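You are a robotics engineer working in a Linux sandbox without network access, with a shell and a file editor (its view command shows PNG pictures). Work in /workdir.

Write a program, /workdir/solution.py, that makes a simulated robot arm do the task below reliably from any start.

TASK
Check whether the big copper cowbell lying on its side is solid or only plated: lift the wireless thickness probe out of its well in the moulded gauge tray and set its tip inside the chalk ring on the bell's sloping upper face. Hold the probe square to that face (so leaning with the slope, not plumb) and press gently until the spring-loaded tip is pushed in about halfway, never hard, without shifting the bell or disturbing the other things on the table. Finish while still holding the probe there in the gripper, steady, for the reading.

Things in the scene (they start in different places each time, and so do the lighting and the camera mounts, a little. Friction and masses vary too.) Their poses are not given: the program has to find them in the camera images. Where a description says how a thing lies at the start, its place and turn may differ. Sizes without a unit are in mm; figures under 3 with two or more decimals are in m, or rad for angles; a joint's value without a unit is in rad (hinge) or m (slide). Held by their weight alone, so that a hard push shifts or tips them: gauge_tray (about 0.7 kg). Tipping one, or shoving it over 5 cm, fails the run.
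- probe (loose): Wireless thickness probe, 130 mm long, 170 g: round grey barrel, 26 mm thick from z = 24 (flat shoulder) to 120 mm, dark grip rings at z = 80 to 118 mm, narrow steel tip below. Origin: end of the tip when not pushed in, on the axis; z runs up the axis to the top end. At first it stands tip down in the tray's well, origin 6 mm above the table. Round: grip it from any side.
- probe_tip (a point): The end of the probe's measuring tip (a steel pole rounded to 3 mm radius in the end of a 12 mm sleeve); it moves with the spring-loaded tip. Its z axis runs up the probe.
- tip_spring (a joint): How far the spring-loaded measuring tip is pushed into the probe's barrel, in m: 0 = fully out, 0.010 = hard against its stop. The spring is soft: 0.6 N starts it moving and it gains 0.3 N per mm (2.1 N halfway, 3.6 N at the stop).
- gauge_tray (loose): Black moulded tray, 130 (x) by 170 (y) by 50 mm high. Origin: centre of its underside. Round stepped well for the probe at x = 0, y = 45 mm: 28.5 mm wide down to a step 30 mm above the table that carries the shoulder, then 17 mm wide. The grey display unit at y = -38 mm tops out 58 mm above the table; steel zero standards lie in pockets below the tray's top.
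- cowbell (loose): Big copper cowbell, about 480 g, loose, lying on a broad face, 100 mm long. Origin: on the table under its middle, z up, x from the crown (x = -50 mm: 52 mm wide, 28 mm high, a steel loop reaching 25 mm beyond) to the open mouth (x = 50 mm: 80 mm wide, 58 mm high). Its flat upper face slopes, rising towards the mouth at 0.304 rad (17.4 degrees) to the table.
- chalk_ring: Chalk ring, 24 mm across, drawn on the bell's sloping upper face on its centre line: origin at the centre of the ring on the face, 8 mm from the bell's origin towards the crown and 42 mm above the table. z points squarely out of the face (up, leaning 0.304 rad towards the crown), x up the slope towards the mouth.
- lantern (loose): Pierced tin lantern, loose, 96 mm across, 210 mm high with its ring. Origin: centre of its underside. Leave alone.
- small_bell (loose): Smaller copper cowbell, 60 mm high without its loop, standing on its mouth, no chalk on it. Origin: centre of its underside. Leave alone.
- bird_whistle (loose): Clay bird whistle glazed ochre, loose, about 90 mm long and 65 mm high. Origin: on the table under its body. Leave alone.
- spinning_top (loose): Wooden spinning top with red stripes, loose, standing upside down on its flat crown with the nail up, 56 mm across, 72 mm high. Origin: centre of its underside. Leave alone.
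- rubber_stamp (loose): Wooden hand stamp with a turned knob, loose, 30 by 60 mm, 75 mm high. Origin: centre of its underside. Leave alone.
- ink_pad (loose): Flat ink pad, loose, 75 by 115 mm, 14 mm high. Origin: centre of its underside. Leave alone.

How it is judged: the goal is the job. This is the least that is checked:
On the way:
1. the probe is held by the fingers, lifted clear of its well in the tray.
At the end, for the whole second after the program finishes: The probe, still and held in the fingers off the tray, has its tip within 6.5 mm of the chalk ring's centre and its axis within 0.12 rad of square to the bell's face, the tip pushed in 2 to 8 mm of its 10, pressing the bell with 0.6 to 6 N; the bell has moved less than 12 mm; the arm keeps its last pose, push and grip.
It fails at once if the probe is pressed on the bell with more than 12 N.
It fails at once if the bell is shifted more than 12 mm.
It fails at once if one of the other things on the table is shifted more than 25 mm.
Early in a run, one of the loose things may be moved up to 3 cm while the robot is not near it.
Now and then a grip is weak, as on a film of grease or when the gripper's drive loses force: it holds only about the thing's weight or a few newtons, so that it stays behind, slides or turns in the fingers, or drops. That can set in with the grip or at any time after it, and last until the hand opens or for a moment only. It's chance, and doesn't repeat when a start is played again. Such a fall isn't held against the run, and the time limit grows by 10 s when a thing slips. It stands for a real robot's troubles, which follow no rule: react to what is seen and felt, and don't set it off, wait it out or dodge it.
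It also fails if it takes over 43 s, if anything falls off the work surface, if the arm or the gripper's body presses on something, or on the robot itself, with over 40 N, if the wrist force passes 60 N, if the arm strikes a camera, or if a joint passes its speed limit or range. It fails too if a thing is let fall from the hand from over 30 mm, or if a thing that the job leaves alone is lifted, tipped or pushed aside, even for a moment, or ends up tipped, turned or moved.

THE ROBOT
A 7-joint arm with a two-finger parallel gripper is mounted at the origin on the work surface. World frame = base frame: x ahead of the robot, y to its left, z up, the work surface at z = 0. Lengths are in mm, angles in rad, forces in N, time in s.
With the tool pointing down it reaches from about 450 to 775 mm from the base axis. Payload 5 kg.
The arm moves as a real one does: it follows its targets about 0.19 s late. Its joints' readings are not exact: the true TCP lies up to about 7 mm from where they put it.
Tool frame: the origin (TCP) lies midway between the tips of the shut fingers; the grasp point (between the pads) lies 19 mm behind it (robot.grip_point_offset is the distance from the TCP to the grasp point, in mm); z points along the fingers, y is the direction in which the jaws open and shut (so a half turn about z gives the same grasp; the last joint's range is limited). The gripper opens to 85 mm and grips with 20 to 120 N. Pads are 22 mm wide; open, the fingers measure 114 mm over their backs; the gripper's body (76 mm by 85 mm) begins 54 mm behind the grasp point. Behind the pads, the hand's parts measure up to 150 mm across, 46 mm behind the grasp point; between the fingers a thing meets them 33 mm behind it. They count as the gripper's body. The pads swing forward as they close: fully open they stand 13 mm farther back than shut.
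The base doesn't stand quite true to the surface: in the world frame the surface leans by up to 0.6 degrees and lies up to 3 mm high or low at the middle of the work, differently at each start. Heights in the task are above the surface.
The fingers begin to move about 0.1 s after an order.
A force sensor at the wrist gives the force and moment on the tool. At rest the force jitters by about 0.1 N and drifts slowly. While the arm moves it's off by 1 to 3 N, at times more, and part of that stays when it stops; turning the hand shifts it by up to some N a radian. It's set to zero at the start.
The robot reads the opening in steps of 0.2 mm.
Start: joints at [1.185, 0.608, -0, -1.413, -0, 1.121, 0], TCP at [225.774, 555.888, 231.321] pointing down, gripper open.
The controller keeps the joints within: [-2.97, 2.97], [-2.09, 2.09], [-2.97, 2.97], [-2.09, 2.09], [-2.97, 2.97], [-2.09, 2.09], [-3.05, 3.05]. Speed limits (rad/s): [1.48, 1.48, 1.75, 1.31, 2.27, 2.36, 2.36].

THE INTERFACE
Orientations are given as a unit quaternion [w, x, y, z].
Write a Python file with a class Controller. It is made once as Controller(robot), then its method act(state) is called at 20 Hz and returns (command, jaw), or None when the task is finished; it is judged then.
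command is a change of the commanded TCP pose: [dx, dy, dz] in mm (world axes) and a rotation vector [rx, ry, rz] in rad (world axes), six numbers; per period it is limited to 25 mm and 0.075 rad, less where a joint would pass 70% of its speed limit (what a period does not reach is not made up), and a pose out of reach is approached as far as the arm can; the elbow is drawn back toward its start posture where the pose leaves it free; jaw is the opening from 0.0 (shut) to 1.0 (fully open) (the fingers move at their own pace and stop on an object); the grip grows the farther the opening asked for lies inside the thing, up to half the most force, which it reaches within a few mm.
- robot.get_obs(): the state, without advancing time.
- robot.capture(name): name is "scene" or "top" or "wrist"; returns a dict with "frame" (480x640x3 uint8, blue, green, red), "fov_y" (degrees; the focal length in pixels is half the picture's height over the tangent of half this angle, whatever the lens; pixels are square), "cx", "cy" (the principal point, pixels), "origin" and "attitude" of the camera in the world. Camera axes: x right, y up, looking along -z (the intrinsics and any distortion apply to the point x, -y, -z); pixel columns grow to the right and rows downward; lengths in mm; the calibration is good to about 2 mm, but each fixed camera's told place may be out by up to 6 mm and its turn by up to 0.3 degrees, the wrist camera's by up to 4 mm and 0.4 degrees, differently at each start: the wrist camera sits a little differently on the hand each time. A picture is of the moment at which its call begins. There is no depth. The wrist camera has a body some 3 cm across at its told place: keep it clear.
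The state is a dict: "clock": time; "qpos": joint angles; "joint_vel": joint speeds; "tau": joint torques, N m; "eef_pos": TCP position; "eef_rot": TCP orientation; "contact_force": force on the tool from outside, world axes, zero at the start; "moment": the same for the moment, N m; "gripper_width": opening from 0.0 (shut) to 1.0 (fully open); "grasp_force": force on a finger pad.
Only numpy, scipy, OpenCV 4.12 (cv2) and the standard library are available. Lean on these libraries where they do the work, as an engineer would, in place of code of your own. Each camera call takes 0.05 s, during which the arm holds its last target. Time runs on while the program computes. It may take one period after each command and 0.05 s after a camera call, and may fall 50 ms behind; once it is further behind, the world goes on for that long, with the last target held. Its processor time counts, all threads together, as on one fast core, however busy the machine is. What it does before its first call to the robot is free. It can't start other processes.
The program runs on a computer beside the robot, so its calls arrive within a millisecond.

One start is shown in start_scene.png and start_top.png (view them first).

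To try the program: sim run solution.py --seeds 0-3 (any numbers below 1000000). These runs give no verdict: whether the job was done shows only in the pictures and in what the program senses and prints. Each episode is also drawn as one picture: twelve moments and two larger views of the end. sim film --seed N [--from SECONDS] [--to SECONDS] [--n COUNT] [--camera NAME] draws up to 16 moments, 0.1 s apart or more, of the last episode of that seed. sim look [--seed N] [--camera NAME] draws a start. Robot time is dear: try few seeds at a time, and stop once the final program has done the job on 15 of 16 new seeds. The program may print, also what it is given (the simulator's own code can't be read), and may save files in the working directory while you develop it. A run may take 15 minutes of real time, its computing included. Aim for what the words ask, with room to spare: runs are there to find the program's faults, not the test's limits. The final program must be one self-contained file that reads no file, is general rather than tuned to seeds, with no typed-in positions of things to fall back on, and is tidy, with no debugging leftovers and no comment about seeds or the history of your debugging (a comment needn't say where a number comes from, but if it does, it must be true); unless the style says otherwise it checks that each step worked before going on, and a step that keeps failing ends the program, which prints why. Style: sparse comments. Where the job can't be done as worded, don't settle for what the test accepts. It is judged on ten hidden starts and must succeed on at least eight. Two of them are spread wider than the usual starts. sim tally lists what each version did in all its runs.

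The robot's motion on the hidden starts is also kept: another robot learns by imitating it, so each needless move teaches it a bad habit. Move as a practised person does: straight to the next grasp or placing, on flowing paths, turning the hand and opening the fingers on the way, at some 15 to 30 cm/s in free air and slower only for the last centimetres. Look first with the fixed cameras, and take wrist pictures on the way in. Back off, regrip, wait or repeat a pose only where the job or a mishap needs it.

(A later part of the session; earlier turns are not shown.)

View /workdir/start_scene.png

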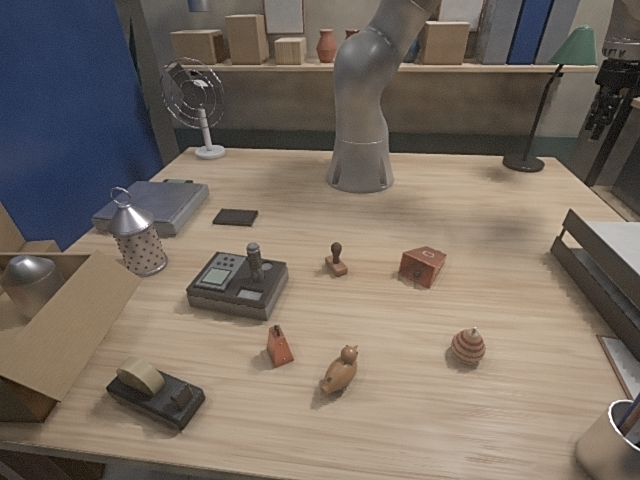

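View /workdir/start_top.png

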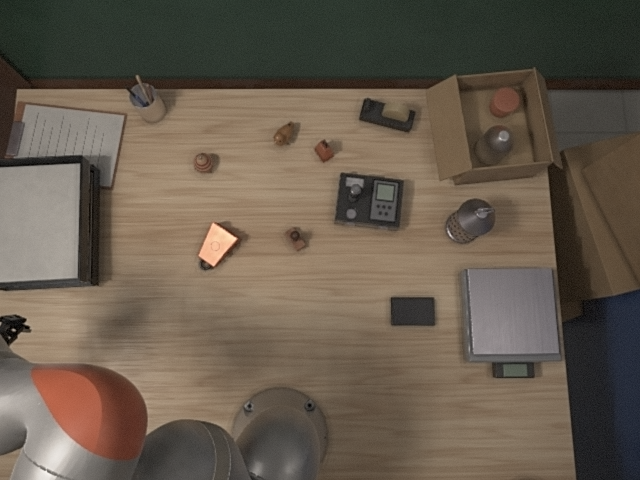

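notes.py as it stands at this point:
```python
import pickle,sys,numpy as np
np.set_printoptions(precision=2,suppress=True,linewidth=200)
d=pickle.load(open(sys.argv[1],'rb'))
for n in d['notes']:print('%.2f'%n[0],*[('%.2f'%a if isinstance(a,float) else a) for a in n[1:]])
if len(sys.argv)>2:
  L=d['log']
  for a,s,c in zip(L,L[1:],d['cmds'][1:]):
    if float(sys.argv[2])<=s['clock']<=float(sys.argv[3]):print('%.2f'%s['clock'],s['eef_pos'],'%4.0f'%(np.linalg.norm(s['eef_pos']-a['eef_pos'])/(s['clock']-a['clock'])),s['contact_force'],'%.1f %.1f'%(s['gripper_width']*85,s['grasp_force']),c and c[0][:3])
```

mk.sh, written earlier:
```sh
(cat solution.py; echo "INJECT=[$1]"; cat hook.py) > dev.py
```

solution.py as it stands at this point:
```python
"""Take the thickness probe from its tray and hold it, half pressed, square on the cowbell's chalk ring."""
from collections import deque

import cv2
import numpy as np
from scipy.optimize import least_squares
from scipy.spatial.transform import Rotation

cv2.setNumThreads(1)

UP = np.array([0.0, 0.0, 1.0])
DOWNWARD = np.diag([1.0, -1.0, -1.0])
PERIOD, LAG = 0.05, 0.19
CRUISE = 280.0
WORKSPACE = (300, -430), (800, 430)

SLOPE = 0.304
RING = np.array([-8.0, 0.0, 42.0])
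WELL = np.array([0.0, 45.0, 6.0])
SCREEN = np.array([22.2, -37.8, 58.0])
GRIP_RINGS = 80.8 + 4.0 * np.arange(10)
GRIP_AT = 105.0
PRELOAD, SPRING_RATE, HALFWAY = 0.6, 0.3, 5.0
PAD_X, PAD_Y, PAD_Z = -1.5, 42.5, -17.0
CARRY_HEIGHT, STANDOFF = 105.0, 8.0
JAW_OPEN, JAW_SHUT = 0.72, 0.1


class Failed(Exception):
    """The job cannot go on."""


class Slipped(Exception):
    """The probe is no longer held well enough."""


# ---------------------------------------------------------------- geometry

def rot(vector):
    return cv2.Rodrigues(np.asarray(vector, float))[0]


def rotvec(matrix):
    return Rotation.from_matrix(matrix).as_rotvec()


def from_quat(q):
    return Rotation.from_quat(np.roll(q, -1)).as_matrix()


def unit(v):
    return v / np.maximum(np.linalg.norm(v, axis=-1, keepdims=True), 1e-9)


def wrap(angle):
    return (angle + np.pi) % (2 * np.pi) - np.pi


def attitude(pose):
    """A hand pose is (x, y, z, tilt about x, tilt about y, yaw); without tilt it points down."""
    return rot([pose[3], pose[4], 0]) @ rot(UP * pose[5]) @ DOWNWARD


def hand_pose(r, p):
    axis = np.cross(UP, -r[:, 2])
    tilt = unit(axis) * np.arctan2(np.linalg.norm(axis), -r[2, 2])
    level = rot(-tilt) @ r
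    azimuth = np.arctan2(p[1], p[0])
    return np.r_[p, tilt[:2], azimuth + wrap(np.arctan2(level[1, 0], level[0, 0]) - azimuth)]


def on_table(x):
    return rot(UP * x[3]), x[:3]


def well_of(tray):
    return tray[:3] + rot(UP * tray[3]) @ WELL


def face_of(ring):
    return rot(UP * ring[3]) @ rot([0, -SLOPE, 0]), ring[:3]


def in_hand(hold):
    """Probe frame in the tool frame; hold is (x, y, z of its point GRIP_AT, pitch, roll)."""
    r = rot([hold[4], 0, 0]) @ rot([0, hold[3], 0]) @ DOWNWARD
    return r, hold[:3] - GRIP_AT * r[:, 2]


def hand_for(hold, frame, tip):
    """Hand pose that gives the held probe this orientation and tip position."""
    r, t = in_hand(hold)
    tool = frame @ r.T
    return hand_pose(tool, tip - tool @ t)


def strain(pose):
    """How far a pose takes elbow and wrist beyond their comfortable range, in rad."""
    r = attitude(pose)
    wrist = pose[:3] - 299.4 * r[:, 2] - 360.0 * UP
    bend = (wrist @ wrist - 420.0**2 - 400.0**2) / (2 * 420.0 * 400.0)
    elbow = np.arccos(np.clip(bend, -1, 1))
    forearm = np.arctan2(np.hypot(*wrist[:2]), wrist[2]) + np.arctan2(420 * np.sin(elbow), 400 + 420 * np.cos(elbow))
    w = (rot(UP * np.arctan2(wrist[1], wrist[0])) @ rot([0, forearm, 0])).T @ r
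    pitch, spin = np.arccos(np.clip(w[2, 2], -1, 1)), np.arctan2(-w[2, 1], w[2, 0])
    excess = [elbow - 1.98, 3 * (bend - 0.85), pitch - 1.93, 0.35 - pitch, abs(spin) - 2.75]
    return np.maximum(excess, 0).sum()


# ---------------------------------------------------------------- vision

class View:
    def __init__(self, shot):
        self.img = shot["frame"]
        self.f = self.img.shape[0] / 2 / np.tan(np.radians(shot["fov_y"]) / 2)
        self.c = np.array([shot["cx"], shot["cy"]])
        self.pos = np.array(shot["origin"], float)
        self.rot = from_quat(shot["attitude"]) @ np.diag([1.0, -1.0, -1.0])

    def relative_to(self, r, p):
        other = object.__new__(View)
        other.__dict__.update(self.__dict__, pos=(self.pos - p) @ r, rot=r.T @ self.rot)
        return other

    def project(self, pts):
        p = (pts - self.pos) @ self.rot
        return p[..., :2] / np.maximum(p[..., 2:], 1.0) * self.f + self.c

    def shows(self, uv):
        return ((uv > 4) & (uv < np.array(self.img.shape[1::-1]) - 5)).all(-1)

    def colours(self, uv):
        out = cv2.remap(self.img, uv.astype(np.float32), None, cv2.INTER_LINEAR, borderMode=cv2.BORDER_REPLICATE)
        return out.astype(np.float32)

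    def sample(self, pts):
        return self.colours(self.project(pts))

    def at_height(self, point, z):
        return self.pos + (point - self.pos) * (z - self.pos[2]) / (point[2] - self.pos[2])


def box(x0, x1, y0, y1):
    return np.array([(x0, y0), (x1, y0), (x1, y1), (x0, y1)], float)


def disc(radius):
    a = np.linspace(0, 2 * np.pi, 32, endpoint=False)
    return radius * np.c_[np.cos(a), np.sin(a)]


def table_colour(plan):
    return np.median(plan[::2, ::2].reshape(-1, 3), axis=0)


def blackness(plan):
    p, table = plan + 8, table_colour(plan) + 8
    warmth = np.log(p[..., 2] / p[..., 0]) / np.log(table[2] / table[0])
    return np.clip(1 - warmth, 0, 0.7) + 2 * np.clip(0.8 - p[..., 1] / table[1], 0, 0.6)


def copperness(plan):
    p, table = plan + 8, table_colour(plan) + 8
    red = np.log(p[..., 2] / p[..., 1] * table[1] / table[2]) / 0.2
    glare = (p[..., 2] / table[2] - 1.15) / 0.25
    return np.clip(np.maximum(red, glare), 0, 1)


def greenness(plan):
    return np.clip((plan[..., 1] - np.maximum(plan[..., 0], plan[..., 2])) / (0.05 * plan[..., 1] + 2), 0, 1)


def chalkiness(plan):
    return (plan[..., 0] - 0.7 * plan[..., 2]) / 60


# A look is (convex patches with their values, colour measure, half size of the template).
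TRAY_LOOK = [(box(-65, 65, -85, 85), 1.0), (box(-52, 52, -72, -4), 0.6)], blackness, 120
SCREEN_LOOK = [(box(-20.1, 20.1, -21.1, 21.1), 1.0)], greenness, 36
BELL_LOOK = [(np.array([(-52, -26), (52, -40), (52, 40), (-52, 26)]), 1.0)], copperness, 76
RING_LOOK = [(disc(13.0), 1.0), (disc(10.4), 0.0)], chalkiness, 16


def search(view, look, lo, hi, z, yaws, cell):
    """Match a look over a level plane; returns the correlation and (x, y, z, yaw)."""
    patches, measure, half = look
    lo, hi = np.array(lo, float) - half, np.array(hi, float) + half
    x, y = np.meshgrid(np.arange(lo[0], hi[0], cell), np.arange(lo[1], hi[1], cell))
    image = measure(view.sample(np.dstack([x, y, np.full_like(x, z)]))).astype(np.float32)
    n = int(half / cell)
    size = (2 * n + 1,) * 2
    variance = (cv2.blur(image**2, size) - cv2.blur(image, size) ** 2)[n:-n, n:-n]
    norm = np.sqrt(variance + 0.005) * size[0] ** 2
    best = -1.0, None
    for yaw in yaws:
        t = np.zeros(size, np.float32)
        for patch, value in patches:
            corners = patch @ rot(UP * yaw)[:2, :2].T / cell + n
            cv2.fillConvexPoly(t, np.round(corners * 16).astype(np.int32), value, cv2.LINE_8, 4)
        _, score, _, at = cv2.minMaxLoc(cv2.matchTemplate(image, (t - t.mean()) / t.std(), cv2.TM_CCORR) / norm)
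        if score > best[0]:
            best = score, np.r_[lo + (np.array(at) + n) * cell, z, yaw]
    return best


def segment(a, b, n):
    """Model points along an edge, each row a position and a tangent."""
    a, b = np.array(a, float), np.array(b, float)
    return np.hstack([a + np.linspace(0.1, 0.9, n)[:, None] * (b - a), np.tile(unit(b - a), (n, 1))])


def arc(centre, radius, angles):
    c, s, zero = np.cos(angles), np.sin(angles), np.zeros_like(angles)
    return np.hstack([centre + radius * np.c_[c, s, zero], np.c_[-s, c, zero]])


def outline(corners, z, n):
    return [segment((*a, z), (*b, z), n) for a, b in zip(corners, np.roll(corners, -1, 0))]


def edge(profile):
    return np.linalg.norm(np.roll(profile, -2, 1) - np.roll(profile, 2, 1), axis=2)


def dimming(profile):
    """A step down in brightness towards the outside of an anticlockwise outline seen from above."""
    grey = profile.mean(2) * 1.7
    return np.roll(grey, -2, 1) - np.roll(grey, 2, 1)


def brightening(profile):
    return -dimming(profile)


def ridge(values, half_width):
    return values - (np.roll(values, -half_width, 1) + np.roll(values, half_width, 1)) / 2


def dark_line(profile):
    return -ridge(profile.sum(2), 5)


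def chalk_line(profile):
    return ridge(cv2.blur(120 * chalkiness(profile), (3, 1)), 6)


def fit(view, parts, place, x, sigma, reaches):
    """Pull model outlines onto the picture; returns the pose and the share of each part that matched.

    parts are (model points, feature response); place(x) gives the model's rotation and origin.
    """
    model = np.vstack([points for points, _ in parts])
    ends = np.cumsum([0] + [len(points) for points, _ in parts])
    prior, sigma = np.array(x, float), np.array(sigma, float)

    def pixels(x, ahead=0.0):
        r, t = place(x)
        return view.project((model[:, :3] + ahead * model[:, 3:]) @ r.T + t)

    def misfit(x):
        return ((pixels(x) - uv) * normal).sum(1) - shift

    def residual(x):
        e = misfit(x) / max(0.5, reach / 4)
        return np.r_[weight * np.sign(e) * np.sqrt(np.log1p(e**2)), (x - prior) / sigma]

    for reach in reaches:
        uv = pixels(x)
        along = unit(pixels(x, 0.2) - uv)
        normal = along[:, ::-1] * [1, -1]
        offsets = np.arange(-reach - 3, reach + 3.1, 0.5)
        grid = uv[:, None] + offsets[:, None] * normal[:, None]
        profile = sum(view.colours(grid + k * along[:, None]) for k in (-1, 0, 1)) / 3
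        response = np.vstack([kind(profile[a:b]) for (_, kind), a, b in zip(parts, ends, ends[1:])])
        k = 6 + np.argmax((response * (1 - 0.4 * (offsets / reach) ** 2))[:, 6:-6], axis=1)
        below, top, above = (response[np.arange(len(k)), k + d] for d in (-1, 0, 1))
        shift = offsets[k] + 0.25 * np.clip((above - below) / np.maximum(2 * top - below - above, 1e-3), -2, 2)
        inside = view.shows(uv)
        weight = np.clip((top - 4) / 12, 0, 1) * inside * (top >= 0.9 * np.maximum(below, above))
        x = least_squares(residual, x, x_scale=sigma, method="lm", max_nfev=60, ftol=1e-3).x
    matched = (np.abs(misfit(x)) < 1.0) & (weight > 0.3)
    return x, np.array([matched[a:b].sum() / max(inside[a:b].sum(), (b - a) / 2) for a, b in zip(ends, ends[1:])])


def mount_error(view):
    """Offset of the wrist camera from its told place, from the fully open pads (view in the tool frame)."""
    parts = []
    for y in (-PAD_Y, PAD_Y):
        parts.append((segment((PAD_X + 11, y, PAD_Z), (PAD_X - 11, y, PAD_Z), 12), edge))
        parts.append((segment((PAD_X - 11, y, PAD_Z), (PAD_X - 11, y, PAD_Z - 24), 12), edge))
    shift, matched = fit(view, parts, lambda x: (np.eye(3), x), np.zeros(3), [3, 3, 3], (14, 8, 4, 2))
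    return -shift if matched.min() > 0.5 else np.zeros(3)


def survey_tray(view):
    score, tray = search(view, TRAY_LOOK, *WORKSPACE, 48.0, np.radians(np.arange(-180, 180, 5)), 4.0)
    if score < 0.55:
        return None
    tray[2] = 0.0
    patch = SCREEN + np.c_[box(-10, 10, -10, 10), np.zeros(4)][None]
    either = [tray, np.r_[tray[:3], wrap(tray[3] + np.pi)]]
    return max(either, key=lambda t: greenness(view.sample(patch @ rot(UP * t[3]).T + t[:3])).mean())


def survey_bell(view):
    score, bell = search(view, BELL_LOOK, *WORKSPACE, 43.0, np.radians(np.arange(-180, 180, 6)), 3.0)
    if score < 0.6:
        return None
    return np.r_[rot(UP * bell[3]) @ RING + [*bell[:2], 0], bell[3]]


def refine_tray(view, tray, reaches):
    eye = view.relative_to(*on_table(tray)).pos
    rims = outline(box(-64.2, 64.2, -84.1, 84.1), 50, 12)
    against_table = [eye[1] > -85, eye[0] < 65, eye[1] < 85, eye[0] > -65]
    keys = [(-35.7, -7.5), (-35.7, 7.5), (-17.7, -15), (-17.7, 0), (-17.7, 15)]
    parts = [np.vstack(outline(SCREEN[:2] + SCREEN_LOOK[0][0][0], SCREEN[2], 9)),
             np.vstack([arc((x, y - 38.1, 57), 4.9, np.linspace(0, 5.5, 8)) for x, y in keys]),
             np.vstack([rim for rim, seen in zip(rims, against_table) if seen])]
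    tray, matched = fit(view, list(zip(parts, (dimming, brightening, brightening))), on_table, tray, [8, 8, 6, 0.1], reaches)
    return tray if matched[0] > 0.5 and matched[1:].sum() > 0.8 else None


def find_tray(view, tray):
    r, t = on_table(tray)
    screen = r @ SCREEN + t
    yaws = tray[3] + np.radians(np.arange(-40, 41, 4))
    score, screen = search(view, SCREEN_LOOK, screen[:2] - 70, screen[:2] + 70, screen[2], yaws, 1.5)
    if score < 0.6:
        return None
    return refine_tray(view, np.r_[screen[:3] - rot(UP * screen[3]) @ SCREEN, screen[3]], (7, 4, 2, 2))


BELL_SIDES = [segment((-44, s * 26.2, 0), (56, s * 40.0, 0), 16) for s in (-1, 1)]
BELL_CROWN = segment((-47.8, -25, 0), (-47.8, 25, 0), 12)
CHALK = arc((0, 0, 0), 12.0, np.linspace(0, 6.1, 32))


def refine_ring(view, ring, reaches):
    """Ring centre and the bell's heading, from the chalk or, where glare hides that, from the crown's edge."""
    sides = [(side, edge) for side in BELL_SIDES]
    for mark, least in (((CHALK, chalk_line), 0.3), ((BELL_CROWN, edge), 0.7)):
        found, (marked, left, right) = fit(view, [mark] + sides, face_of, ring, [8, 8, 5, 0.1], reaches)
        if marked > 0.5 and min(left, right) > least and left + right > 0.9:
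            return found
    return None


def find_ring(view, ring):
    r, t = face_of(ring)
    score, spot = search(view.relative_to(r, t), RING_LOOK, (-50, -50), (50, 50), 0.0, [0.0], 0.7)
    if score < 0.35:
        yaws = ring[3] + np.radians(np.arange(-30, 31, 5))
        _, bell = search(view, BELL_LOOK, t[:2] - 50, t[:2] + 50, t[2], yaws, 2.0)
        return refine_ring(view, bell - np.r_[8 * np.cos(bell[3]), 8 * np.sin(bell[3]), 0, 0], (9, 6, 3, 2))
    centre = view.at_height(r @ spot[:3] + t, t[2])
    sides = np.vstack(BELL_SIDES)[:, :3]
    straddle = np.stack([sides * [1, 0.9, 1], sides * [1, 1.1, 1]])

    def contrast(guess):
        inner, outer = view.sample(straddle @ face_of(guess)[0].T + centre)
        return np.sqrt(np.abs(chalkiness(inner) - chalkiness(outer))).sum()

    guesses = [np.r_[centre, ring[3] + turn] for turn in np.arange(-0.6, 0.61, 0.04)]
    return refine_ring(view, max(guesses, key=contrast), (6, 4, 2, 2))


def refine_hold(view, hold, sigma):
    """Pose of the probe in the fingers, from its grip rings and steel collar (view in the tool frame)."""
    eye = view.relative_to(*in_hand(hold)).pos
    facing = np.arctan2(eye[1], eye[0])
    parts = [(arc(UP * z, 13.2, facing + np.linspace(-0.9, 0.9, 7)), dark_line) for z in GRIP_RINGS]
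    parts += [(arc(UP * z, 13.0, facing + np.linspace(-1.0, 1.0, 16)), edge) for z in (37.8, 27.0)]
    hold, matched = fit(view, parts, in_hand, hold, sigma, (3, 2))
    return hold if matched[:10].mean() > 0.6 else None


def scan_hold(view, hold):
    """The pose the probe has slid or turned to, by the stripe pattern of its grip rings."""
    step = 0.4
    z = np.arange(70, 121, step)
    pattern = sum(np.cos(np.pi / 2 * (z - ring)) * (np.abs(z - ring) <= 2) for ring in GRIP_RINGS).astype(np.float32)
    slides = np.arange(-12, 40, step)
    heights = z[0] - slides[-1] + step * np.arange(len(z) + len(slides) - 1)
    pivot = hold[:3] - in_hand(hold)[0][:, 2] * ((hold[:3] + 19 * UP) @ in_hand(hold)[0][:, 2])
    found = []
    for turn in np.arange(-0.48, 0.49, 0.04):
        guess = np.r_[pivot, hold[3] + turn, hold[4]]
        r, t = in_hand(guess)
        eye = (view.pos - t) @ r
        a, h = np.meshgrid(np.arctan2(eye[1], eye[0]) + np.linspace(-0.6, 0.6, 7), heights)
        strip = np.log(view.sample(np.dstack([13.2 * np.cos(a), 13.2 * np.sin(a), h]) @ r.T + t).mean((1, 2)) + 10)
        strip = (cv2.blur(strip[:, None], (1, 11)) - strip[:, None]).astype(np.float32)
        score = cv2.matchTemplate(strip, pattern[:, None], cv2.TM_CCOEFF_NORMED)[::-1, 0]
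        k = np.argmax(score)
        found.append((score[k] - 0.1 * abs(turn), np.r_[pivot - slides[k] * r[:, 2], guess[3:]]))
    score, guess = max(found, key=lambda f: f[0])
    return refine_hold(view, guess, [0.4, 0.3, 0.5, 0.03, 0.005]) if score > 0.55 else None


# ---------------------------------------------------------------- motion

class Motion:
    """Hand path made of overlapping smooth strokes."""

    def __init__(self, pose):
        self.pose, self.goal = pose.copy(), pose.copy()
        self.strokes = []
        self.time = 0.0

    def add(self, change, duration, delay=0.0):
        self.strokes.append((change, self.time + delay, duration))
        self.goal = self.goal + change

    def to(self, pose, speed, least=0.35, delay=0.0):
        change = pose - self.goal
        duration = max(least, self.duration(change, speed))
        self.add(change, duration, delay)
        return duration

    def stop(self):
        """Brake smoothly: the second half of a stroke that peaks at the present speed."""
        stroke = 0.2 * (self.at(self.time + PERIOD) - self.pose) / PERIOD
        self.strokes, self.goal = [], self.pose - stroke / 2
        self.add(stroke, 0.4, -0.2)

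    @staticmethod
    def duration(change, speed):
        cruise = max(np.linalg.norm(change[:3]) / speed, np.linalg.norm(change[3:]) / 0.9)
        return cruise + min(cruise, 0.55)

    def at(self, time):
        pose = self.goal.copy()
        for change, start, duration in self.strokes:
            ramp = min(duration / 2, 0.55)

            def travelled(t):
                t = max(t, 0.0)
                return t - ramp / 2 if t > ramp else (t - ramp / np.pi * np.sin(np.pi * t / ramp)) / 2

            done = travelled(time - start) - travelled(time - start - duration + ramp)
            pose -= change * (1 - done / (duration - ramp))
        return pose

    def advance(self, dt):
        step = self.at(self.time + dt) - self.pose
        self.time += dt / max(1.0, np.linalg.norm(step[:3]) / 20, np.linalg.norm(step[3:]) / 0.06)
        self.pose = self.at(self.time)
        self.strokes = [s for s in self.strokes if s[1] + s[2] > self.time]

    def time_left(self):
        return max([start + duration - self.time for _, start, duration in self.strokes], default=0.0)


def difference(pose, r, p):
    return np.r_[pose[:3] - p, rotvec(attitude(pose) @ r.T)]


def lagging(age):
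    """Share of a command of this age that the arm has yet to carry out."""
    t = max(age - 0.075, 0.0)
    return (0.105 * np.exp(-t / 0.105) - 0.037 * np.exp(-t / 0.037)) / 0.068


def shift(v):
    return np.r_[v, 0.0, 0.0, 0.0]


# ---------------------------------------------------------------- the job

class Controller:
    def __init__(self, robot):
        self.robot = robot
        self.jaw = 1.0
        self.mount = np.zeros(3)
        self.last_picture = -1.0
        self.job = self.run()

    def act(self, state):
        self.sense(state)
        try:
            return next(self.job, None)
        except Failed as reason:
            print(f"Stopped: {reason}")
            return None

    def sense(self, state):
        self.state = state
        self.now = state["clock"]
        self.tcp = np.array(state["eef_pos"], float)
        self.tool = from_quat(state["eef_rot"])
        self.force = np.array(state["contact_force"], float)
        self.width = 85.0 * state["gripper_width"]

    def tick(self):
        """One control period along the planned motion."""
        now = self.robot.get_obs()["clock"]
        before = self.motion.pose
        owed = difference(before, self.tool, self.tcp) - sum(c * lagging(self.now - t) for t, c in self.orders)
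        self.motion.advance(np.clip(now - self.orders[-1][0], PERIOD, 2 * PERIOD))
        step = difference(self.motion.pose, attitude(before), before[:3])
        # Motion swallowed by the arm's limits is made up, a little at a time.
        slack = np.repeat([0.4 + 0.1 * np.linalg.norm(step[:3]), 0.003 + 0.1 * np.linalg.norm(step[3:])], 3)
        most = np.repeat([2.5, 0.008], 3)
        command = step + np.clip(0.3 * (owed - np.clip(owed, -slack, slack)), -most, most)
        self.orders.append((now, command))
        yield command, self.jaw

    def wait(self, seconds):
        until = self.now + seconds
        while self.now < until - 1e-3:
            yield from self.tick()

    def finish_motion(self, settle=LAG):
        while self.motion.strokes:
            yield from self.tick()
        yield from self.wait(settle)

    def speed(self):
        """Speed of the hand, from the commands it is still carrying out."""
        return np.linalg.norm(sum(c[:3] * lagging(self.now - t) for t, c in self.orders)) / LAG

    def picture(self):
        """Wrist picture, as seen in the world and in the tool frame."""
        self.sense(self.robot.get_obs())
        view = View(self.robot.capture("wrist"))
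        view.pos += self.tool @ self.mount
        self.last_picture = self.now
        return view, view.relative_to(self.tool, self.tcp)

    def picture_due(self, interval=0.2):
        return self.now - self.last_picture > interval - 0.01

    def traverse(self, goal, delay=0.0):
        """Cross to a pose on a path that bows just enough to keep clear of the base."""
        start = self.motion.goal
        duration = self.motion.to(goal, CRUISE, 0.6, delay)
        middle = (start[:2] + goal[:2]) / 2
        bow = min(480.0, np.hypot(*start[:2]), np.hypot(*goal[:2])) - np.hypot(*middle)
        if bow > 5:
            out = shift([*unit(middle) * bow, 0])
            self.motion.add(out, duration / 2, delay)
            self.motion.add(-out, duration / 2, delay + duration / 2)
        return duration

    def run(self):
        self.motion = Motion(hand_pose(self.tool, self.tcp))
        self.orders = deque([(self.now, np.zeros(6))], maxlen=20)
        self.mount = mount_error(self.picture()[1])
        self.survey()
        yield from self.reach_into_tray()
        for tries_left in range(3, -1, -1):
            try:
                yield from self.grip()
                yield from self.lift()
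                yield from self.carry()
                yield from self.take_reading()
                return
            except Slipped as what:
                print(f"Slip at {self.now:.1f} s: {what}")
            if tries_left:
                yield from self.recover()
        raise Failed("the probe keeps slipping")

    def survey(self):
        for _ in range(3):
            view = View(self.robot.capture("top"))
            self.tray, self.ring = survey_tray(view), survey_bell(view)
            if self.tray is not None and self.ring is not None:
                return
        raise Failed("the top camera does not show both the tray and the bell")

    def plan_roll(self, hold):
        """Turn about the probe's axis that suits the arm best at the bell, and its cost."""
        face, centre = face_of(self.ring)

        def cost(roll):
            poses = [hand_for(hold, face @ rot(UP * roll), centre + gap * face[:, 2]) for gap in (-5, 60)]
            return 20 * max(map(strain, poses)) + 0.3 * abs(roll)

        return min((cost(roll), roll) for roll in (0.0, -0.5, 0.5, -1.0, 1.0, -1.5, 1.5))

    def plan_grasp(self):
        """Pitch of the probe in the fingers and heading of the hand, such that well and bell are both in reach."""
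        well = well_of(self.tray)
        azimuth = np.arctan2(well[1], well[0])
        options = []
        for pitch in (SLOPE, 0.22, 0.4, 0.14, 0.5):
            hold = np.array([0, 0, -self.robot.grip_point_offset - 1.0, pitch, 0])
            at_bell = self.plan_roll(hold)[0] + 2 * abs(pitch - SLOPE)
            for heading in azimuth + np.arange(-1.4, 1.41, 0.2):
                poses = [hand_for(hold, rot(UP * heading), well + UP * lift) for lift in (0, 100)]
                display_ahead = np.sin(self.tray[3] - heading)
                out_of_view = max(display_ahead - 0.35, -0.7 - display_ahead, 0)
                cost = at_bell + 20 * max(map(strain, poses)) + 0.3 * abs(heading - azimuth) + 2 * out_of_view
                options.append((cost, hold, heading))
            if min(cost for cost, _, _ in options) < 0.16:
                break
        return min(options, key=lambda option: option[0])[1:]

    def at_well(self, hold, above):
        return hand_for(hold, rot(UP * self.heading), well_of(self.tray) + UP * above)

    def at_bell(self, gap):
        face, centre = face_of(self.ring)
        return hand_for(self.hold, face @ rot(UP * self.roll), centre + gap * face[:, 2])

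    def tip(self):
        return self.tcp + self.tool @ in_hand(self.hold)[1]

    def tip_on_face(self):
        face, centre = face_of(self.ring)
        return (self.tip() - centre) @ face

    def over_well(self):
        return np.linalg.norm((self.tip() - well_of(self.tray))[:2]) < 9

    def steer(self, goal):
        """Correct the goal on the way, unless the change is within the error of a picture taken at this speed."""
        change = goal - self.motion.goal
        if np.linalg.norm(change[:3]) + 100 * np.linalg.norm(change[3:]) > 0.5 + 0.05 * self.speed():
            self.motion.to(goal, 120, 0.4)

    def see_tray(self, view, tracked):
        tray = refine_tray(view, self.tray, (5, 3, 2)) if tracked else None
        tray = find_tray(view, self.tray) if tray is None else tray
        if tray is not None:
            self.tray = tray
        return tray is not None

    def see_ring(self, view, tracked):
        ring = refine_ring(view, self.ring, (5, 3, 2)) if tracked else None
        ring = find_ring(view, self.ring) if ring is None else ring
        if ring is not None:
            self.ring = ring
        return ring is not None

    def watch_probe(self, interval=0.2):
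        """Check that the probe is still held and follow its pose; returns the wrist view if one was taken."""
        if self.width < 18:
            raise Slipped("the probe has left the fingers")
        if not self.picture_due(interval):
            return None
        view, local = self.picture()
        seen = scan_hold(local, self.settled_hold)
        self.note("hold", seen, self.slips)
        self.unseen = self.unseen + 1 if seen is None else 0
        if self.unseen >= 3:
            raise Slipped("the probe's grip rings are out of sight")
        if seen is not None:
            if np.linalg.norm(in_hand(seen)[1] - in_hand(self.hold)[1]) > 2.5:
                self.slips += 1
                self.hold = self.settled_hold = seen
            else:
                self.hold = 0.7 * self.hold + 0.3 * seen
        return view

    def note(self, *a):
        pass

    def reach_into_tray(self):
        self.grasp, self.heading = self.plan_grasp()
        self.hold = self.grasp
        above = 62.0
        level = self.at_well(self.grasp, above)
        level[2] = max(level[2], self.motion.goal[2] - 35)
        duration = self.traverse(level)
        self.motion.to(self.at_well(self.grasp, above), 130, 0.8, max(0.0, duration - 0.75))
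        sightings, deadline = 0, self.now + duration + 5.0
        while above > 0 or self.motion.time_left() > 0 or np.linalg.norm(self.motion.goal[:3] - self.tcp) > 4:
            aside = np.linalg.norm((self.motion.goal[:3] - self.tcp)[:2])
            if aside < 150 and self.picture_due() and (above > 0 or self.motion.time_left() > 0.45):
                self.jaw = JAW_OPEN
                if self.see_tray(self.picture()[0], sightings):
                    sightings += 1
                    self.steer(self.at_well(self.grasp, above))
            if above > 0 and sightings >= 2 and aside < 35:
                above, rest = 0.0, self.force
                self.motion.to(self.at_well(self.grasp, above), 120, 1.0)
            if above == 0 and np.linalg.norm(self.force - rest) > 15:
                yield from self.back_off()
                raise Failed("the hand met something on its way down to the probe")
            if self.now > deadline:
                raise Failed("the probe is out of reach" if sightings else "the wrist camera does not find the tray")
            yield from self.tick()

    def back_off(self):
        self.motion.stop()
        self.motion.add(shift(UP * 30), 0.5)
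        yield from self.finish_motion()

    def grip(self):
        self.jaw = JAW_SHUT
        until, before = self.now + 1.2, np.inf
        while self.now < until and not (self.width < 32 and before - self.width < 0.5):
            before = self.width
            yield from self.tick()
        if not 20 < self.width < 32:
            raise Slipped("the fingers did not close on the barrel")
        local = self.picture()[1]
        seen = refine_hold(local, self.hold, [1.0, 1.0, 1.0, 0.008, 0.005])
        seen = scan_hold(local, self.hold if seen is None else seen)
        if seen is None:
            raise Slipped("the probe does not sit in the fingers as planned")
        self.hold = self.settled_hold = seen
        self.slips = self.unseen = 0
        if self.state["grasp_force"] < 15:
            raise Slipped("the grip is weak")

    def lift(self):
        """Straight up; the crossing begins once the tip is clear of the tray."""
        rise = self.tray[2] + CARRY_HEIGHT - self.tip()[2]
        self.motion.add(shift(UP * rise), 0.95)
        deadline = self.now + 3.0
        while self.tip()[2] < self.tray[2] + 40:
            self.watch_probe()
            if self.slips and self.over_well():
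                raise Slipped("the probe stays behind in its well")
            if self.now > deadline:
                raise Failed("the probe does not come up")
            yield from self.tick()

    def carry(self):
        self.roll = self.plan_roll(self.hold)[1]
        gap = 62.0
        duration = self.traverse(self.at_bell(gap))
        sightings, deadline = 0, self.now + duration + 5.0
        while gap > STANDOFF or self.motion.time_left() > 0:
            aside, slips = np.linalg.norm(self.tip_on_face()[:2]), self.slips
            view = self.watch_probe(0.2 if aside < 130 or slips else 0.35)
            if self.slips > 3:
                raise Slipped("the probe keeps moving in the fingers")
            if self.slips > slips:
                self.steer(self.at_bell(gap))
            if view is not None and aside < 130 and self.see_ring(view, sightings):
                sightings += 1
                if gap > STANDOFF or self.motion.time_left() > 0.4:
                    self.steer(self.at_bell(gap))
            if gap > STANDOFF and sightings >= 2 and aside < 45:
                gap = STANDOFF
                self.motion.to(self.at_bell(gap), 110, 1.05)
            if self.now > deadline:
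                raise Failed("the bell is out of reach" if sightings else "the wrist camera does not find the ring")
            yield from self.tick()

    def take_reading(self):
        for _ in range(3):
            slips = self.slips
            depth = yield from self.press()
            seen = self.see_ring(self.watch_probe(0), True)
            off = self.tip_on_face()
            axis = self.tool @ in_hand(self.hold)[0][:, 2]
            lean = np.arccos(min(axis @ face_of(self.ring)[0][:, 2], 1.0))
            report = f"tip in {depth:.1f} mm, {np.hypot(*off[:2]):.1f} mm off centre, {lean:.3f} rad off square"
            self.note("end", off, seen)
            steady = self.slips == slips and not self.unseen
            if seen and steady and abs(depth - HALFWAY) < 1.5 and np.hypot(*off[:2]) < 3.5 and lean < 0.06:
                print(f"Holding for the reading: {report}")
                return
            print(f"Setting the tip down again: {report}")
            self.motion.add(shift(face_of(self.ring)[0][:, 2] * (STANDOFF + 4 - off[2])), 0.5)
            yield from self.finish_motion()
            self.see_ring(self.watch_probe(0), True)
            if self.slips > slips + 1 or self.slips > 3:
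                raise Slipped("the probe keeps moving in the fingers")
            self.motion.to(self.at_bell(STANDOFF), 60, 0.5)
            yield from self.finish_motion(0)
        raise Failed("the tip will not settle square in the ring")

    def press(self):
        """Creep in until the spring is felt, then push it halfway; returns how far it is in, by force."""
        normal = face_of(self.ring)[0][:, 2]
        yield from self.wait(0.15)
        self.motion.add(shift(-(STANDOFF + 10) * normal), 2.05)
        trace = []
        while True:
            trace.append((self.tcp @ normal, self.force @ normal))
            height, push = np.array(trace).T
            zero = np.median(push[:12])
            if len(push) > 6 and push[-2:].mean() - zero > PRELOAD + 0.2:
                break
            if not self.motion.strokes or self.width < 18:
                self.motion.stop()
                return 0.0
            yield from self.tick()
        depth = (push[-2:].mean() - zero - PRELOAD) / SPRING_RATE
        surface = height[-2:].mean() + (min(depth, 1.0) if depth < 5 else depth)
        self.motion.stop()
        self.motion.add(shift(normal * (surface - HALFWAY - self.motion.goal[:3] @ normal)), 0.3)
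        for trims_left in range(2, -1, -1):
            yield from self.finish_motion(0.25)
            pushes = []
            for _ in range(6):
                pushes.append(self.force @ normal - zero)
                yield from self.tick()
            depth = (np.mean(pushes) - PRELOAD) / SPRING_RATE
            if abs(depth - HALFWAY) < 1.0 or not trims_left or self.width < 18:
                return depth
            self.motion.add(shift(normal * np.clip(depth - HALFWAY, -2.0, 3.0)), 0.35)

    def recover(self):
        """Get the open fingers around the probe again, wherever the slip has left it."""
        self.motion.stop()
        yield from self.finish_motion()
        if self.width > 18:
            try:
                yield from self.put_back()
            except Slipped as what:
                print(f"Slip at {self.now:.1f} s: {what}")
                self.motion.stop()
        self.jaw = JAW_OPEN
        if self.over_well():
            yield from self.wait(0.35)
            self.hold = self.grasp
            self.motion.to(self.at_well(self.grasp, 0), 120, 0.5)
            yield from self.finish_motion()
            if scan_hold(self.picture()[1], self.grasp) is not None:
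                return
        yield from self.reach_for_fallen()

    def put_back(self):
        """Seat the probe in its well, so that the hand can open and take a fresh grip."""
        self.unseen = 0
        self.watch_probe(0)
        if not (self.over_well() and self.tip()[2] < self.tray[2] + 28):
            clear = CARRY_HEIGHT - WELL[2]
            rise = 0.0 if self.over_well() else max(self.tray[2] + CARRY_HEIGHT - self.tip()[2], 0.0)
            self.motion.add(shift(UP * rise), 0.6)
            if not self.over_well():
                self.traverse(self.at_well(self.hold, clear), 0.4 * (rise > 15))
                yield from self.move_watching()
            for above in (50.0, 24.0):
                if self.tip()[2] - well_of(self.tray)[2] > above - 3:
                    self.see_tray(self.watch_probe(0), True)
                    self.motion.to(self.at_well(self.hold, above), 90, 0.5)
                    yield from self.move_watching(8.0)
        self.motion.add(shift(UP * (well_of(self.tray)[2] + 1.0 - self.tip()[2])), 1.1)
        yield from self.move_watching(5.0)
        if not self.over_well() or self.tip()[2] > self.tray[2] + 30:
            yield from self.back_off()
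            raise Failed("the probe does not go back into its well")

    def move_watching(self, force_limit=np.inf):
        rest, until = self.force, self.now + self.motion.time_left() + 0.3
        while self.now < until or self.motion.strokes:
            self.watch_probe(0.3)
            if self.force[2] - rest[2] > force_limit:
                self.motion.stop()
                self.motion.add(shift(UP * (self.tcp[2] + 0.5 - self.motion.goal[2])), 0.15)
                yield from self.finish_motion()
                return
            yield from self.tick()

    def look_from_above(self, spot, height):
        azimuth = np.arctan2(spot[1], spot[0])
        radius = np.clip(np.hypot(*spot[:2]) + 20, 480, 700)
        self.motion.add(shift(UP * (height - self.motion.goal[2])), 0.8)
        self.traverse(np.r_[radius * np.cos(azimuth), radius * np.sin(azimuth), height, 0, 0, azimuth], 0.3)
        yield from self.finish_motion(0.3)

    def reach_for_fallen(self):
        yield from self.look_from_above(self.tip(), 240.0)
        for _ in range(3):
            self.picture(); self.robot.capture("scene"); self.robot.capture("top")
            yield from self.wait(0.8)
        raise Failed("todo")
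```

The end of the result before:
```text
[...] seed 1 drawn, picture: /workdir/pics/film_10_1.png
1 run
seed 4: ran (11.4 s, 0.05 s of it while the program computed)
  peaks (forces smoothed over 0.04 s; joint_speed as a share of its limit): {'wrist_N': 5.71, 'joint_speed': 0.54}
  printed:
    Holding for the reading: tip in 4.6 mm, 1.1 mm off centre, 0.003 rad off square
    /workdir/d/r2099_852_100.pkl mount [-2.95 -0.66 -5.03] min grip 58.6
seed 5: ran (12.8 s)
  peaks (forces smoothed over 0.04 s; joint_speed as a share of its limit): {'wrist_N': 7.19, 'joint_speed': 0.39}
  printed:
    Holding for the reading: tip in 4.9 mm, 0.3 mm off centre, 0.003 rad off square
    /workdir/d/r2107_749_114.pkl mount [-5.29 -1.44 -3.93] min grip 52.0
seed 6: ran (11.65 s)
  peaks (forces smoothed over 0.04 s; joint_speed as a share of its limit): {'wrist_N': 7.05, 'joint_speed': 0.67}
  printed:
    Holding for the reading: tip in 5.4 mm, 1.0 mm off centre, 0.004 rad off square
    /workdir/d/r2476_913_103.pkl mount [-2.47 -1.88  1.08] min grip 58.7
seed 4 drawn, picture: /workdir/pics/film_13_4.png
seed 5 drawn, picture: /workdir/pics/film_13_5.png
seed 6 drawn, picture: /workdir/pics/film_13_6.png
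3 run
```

```bash
cd /workdir; sed -i 's/PAD_X, PAD_Y, PAD_Z = -1.5, 42.5, -17.0/PAD_X, PAD_Y, PAD_Z = 0.0, 42.5, -15.0/' solution.py; python3 notes.py d/r2476_913_103.pkl; python3 notes.py d/r2122_739_117.pkl | tail -22; sh mk.sh "(1.5,.5,.36),(2.5,.5,.36),(1.1,.5,.36)"; sim run dev.py --seeds 7-10
```

```text
1.65 tray True [621.14 267.76  11.07  -0.15]
1.85 tray True [621.68 269.36  12.8   -0.14]
2.05 tray True [622.5  269.92  13.21  -0.14]
2.25 tray True [622.3  269.46  12.17  -0.14]
2.45 tray True [622.53 269.8   12.41  -0.14]
2.65 tray True [622.77 269.98  12.48  -0.14]
3.95 hold [  0.56  -0.32 -16.09   0.3   -0.  ] 0
4.15 hold [  0.53  -0.3  -15.93   0.31  -0.  ] 0
4.50 hold [  0.5   -0.33 -15.94   0.31  -0.  ] 0
4.85 hold [  0.57  -0.26 -16.11   0.3   -0.  ] 0
5.20 hold [  0.63  -0.27 -16.3    0.3    0.  ] 0
5.55 hold [  0.63  -0.19 -16.32   0.3   -0.01] 0
5.90 hold [  0.59  -0.16 -16.33   0.3   -0.01] 0
6.25 hold [  0.59  -0.15 -16.33   0.3   -0.01] 0
6.45 hold [  0.6   -0.15 -16.39   0.3   -0.01] 0
6.45 ring True [ 578.98 -192.     52.84   -0.25]
6.65 hold [  0.59  -0.17 -16.38   0.3   -0.01] 0
6.65 ring True [ 579.39 -192.54   53.08   -0.25]
6.85 hold [  0.59  -0.19 -16.34   0.3   -0.01] 0
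6.85 ring True [ 579.69 -192.83   52.75   -0.25]
7.05 hold [  0.56  -0.18 -16.28   0.3   -0.01] 0
7.05 ring True [ 579.79 -192.81   52.52   -0.25]
7.25 hold [  0.59  -0.17 -16.33   0.3   -0.01] 0
7.25 ring True [ 579.9  -192.88   52.4    -0.25]
7.45 hold [  0.57  -0.19 -16.28   0.3   -0.01] 0
7.45 ring True [ 579.9  -192.83   52.18   -0.25]
7.65 hold [  0.58  -0.19 -16.32   0.3   -0.01] 0
7.65 ring True [ 579.98 -192.88   52.05   -0.25]
10.30 hold [  0.56  -0.16 -16.24   0.3   -0.01] 0
10.30 ring True [ 579.87 -193.03   51.64   -0.26]
10.30 end [-0.01  1.01 -6.53] True
6.10 hold [  0.75  -0.42 -16.52   0.31  -0.01] 0
6.45 hold [  0.74  -0.43 -16.52   0.3   -0.01] 0
6.80 hold [  0.73  -0.46 -16.5    0.3   -0.01] 0
7.15 hold [  0.73  -0.45 -16.51   0.3   -0.01] 0
7.50 hold [  0.73  -0.41 -16.49   0.3   -0.01] 0
7.70 hold [  0.7   -0.39 -16.47   0.3   -0.01] 0
7.70 ring True [523.78 264.51  50.84  -0.15]
7.90 hold [  0.73  -0.39 -16.52   0.3   -0.01] 0
7.90 ring True [524.31 264.24  54.31  -0.15]
8.10 hold [  0.71  -0.43 -16.48   0.3   -0.01] 0
8.10 ring False [524.31 264.24  54.31  -0.15]
8.30 hold [  0.71  -0.39 -16.46   0.3   -0.01] 0
8.30 ring False [524.31 264.24  54.31  -0.15]
8.50 hold [  0.73  -0.4  -16.52   0.3   -0.01] 0
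8.50 ring False [524.31 264.24  54.31  -0.15]
8.70 hold [  0.72  -0.38 -16.49   0.3   -0.01] 0
8.70 ring False [524.31 264.24  54.31  -0.15]
8.90 hold [  0.69  -0.41 -16.46   0.3   -0.01] 0
8.90 ring False [524.31 264.24  54.31  -0.15]
11.75 hold [  0.68  -0.38 -16.38   0.31  -0.01] 0
11.75 ring True [524.49 265.77  51.89  -0.14]
11.75 end [ 0.44 -1.96 -8.78] True
seed 7: ran (21.95 s)
  peaks (forces smoothed over 0.04 s; joint_speed as a share of its limit): {'wrist_N': 6.53, 'joint_speed': 0.32}
  printed:
    inject (2.5, 0.5, 0.36) from 4.3
    Slip at 4.8 s: the probe stays behind in its well
    Slip at 7.1 s: the grip is weak
    Slip at 10.9 s: the probe stays behind in its well
    Holding for the reading: tip in 4.9 mm, 1.1 mm off centre, 0.006 rad off square
    /workdir/d/r1907_954_206.pkl mount [-0.84  0.43  1.06] min grip 0.0
seed 8: ran (10.96 s, 0.06 s of it while the program computed)
  peaks (forces smoothed over 0.04 s; joint_speed as a share of its limit): {'wrist_N': 7.01, 'joint_speed': 0.54}
  printed:
    inject (1.1, 0.5, 0.36) from 3.8583
    Slip at 5.7 s: the probe has left the fingers
    Stopped: todo
    /workdir/d/r2373_650_96.pkl mount [-0.41  0.75  0.88] min grip 0.0
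seed 9: ran (13.6 s)
  peaks (forces smoothed over 0.04 s; joint_speed as a share of its limit): {'wrist_N': 8.41, 'joint_speed': 0.52}
  printed:
    inject (2.5, 0.5, 0.36) from 5.05
    Slip at 8.3 s: the probe has left the fingers
    Stopped: todo
    /workdir/d/r2204_703_123.pkl mount [-0.84 -2.21  0.81] min grip 0.0
seed 10: ran (11.55 s)
  peaks (forces smoothed over 0.04 s; joint_speed as a share of its limit): {'wrist_N': 5.2, 'joint_speed': 0.37}
  printed:
    inject (1.1, 0.5, 0.36) from 3.85
    Slip at 5.7 s: the probe has left the fingers
    Stopped: todo
    /workdir/d/r2470_898_102.pkl mount [ 1.17  1.73 -1.27] min grip 0.0
seed 7 drawn, picture: /workdir/pics/film_17_7.png
seed 8 drawn, picture: /workdir/pics/film_17_8.png
seed 9 drawn, picture: /workdir/pics/film_17_9.png
seed 10 drawn, picture: /workdir/pics/film_17_10.png
4 run
```

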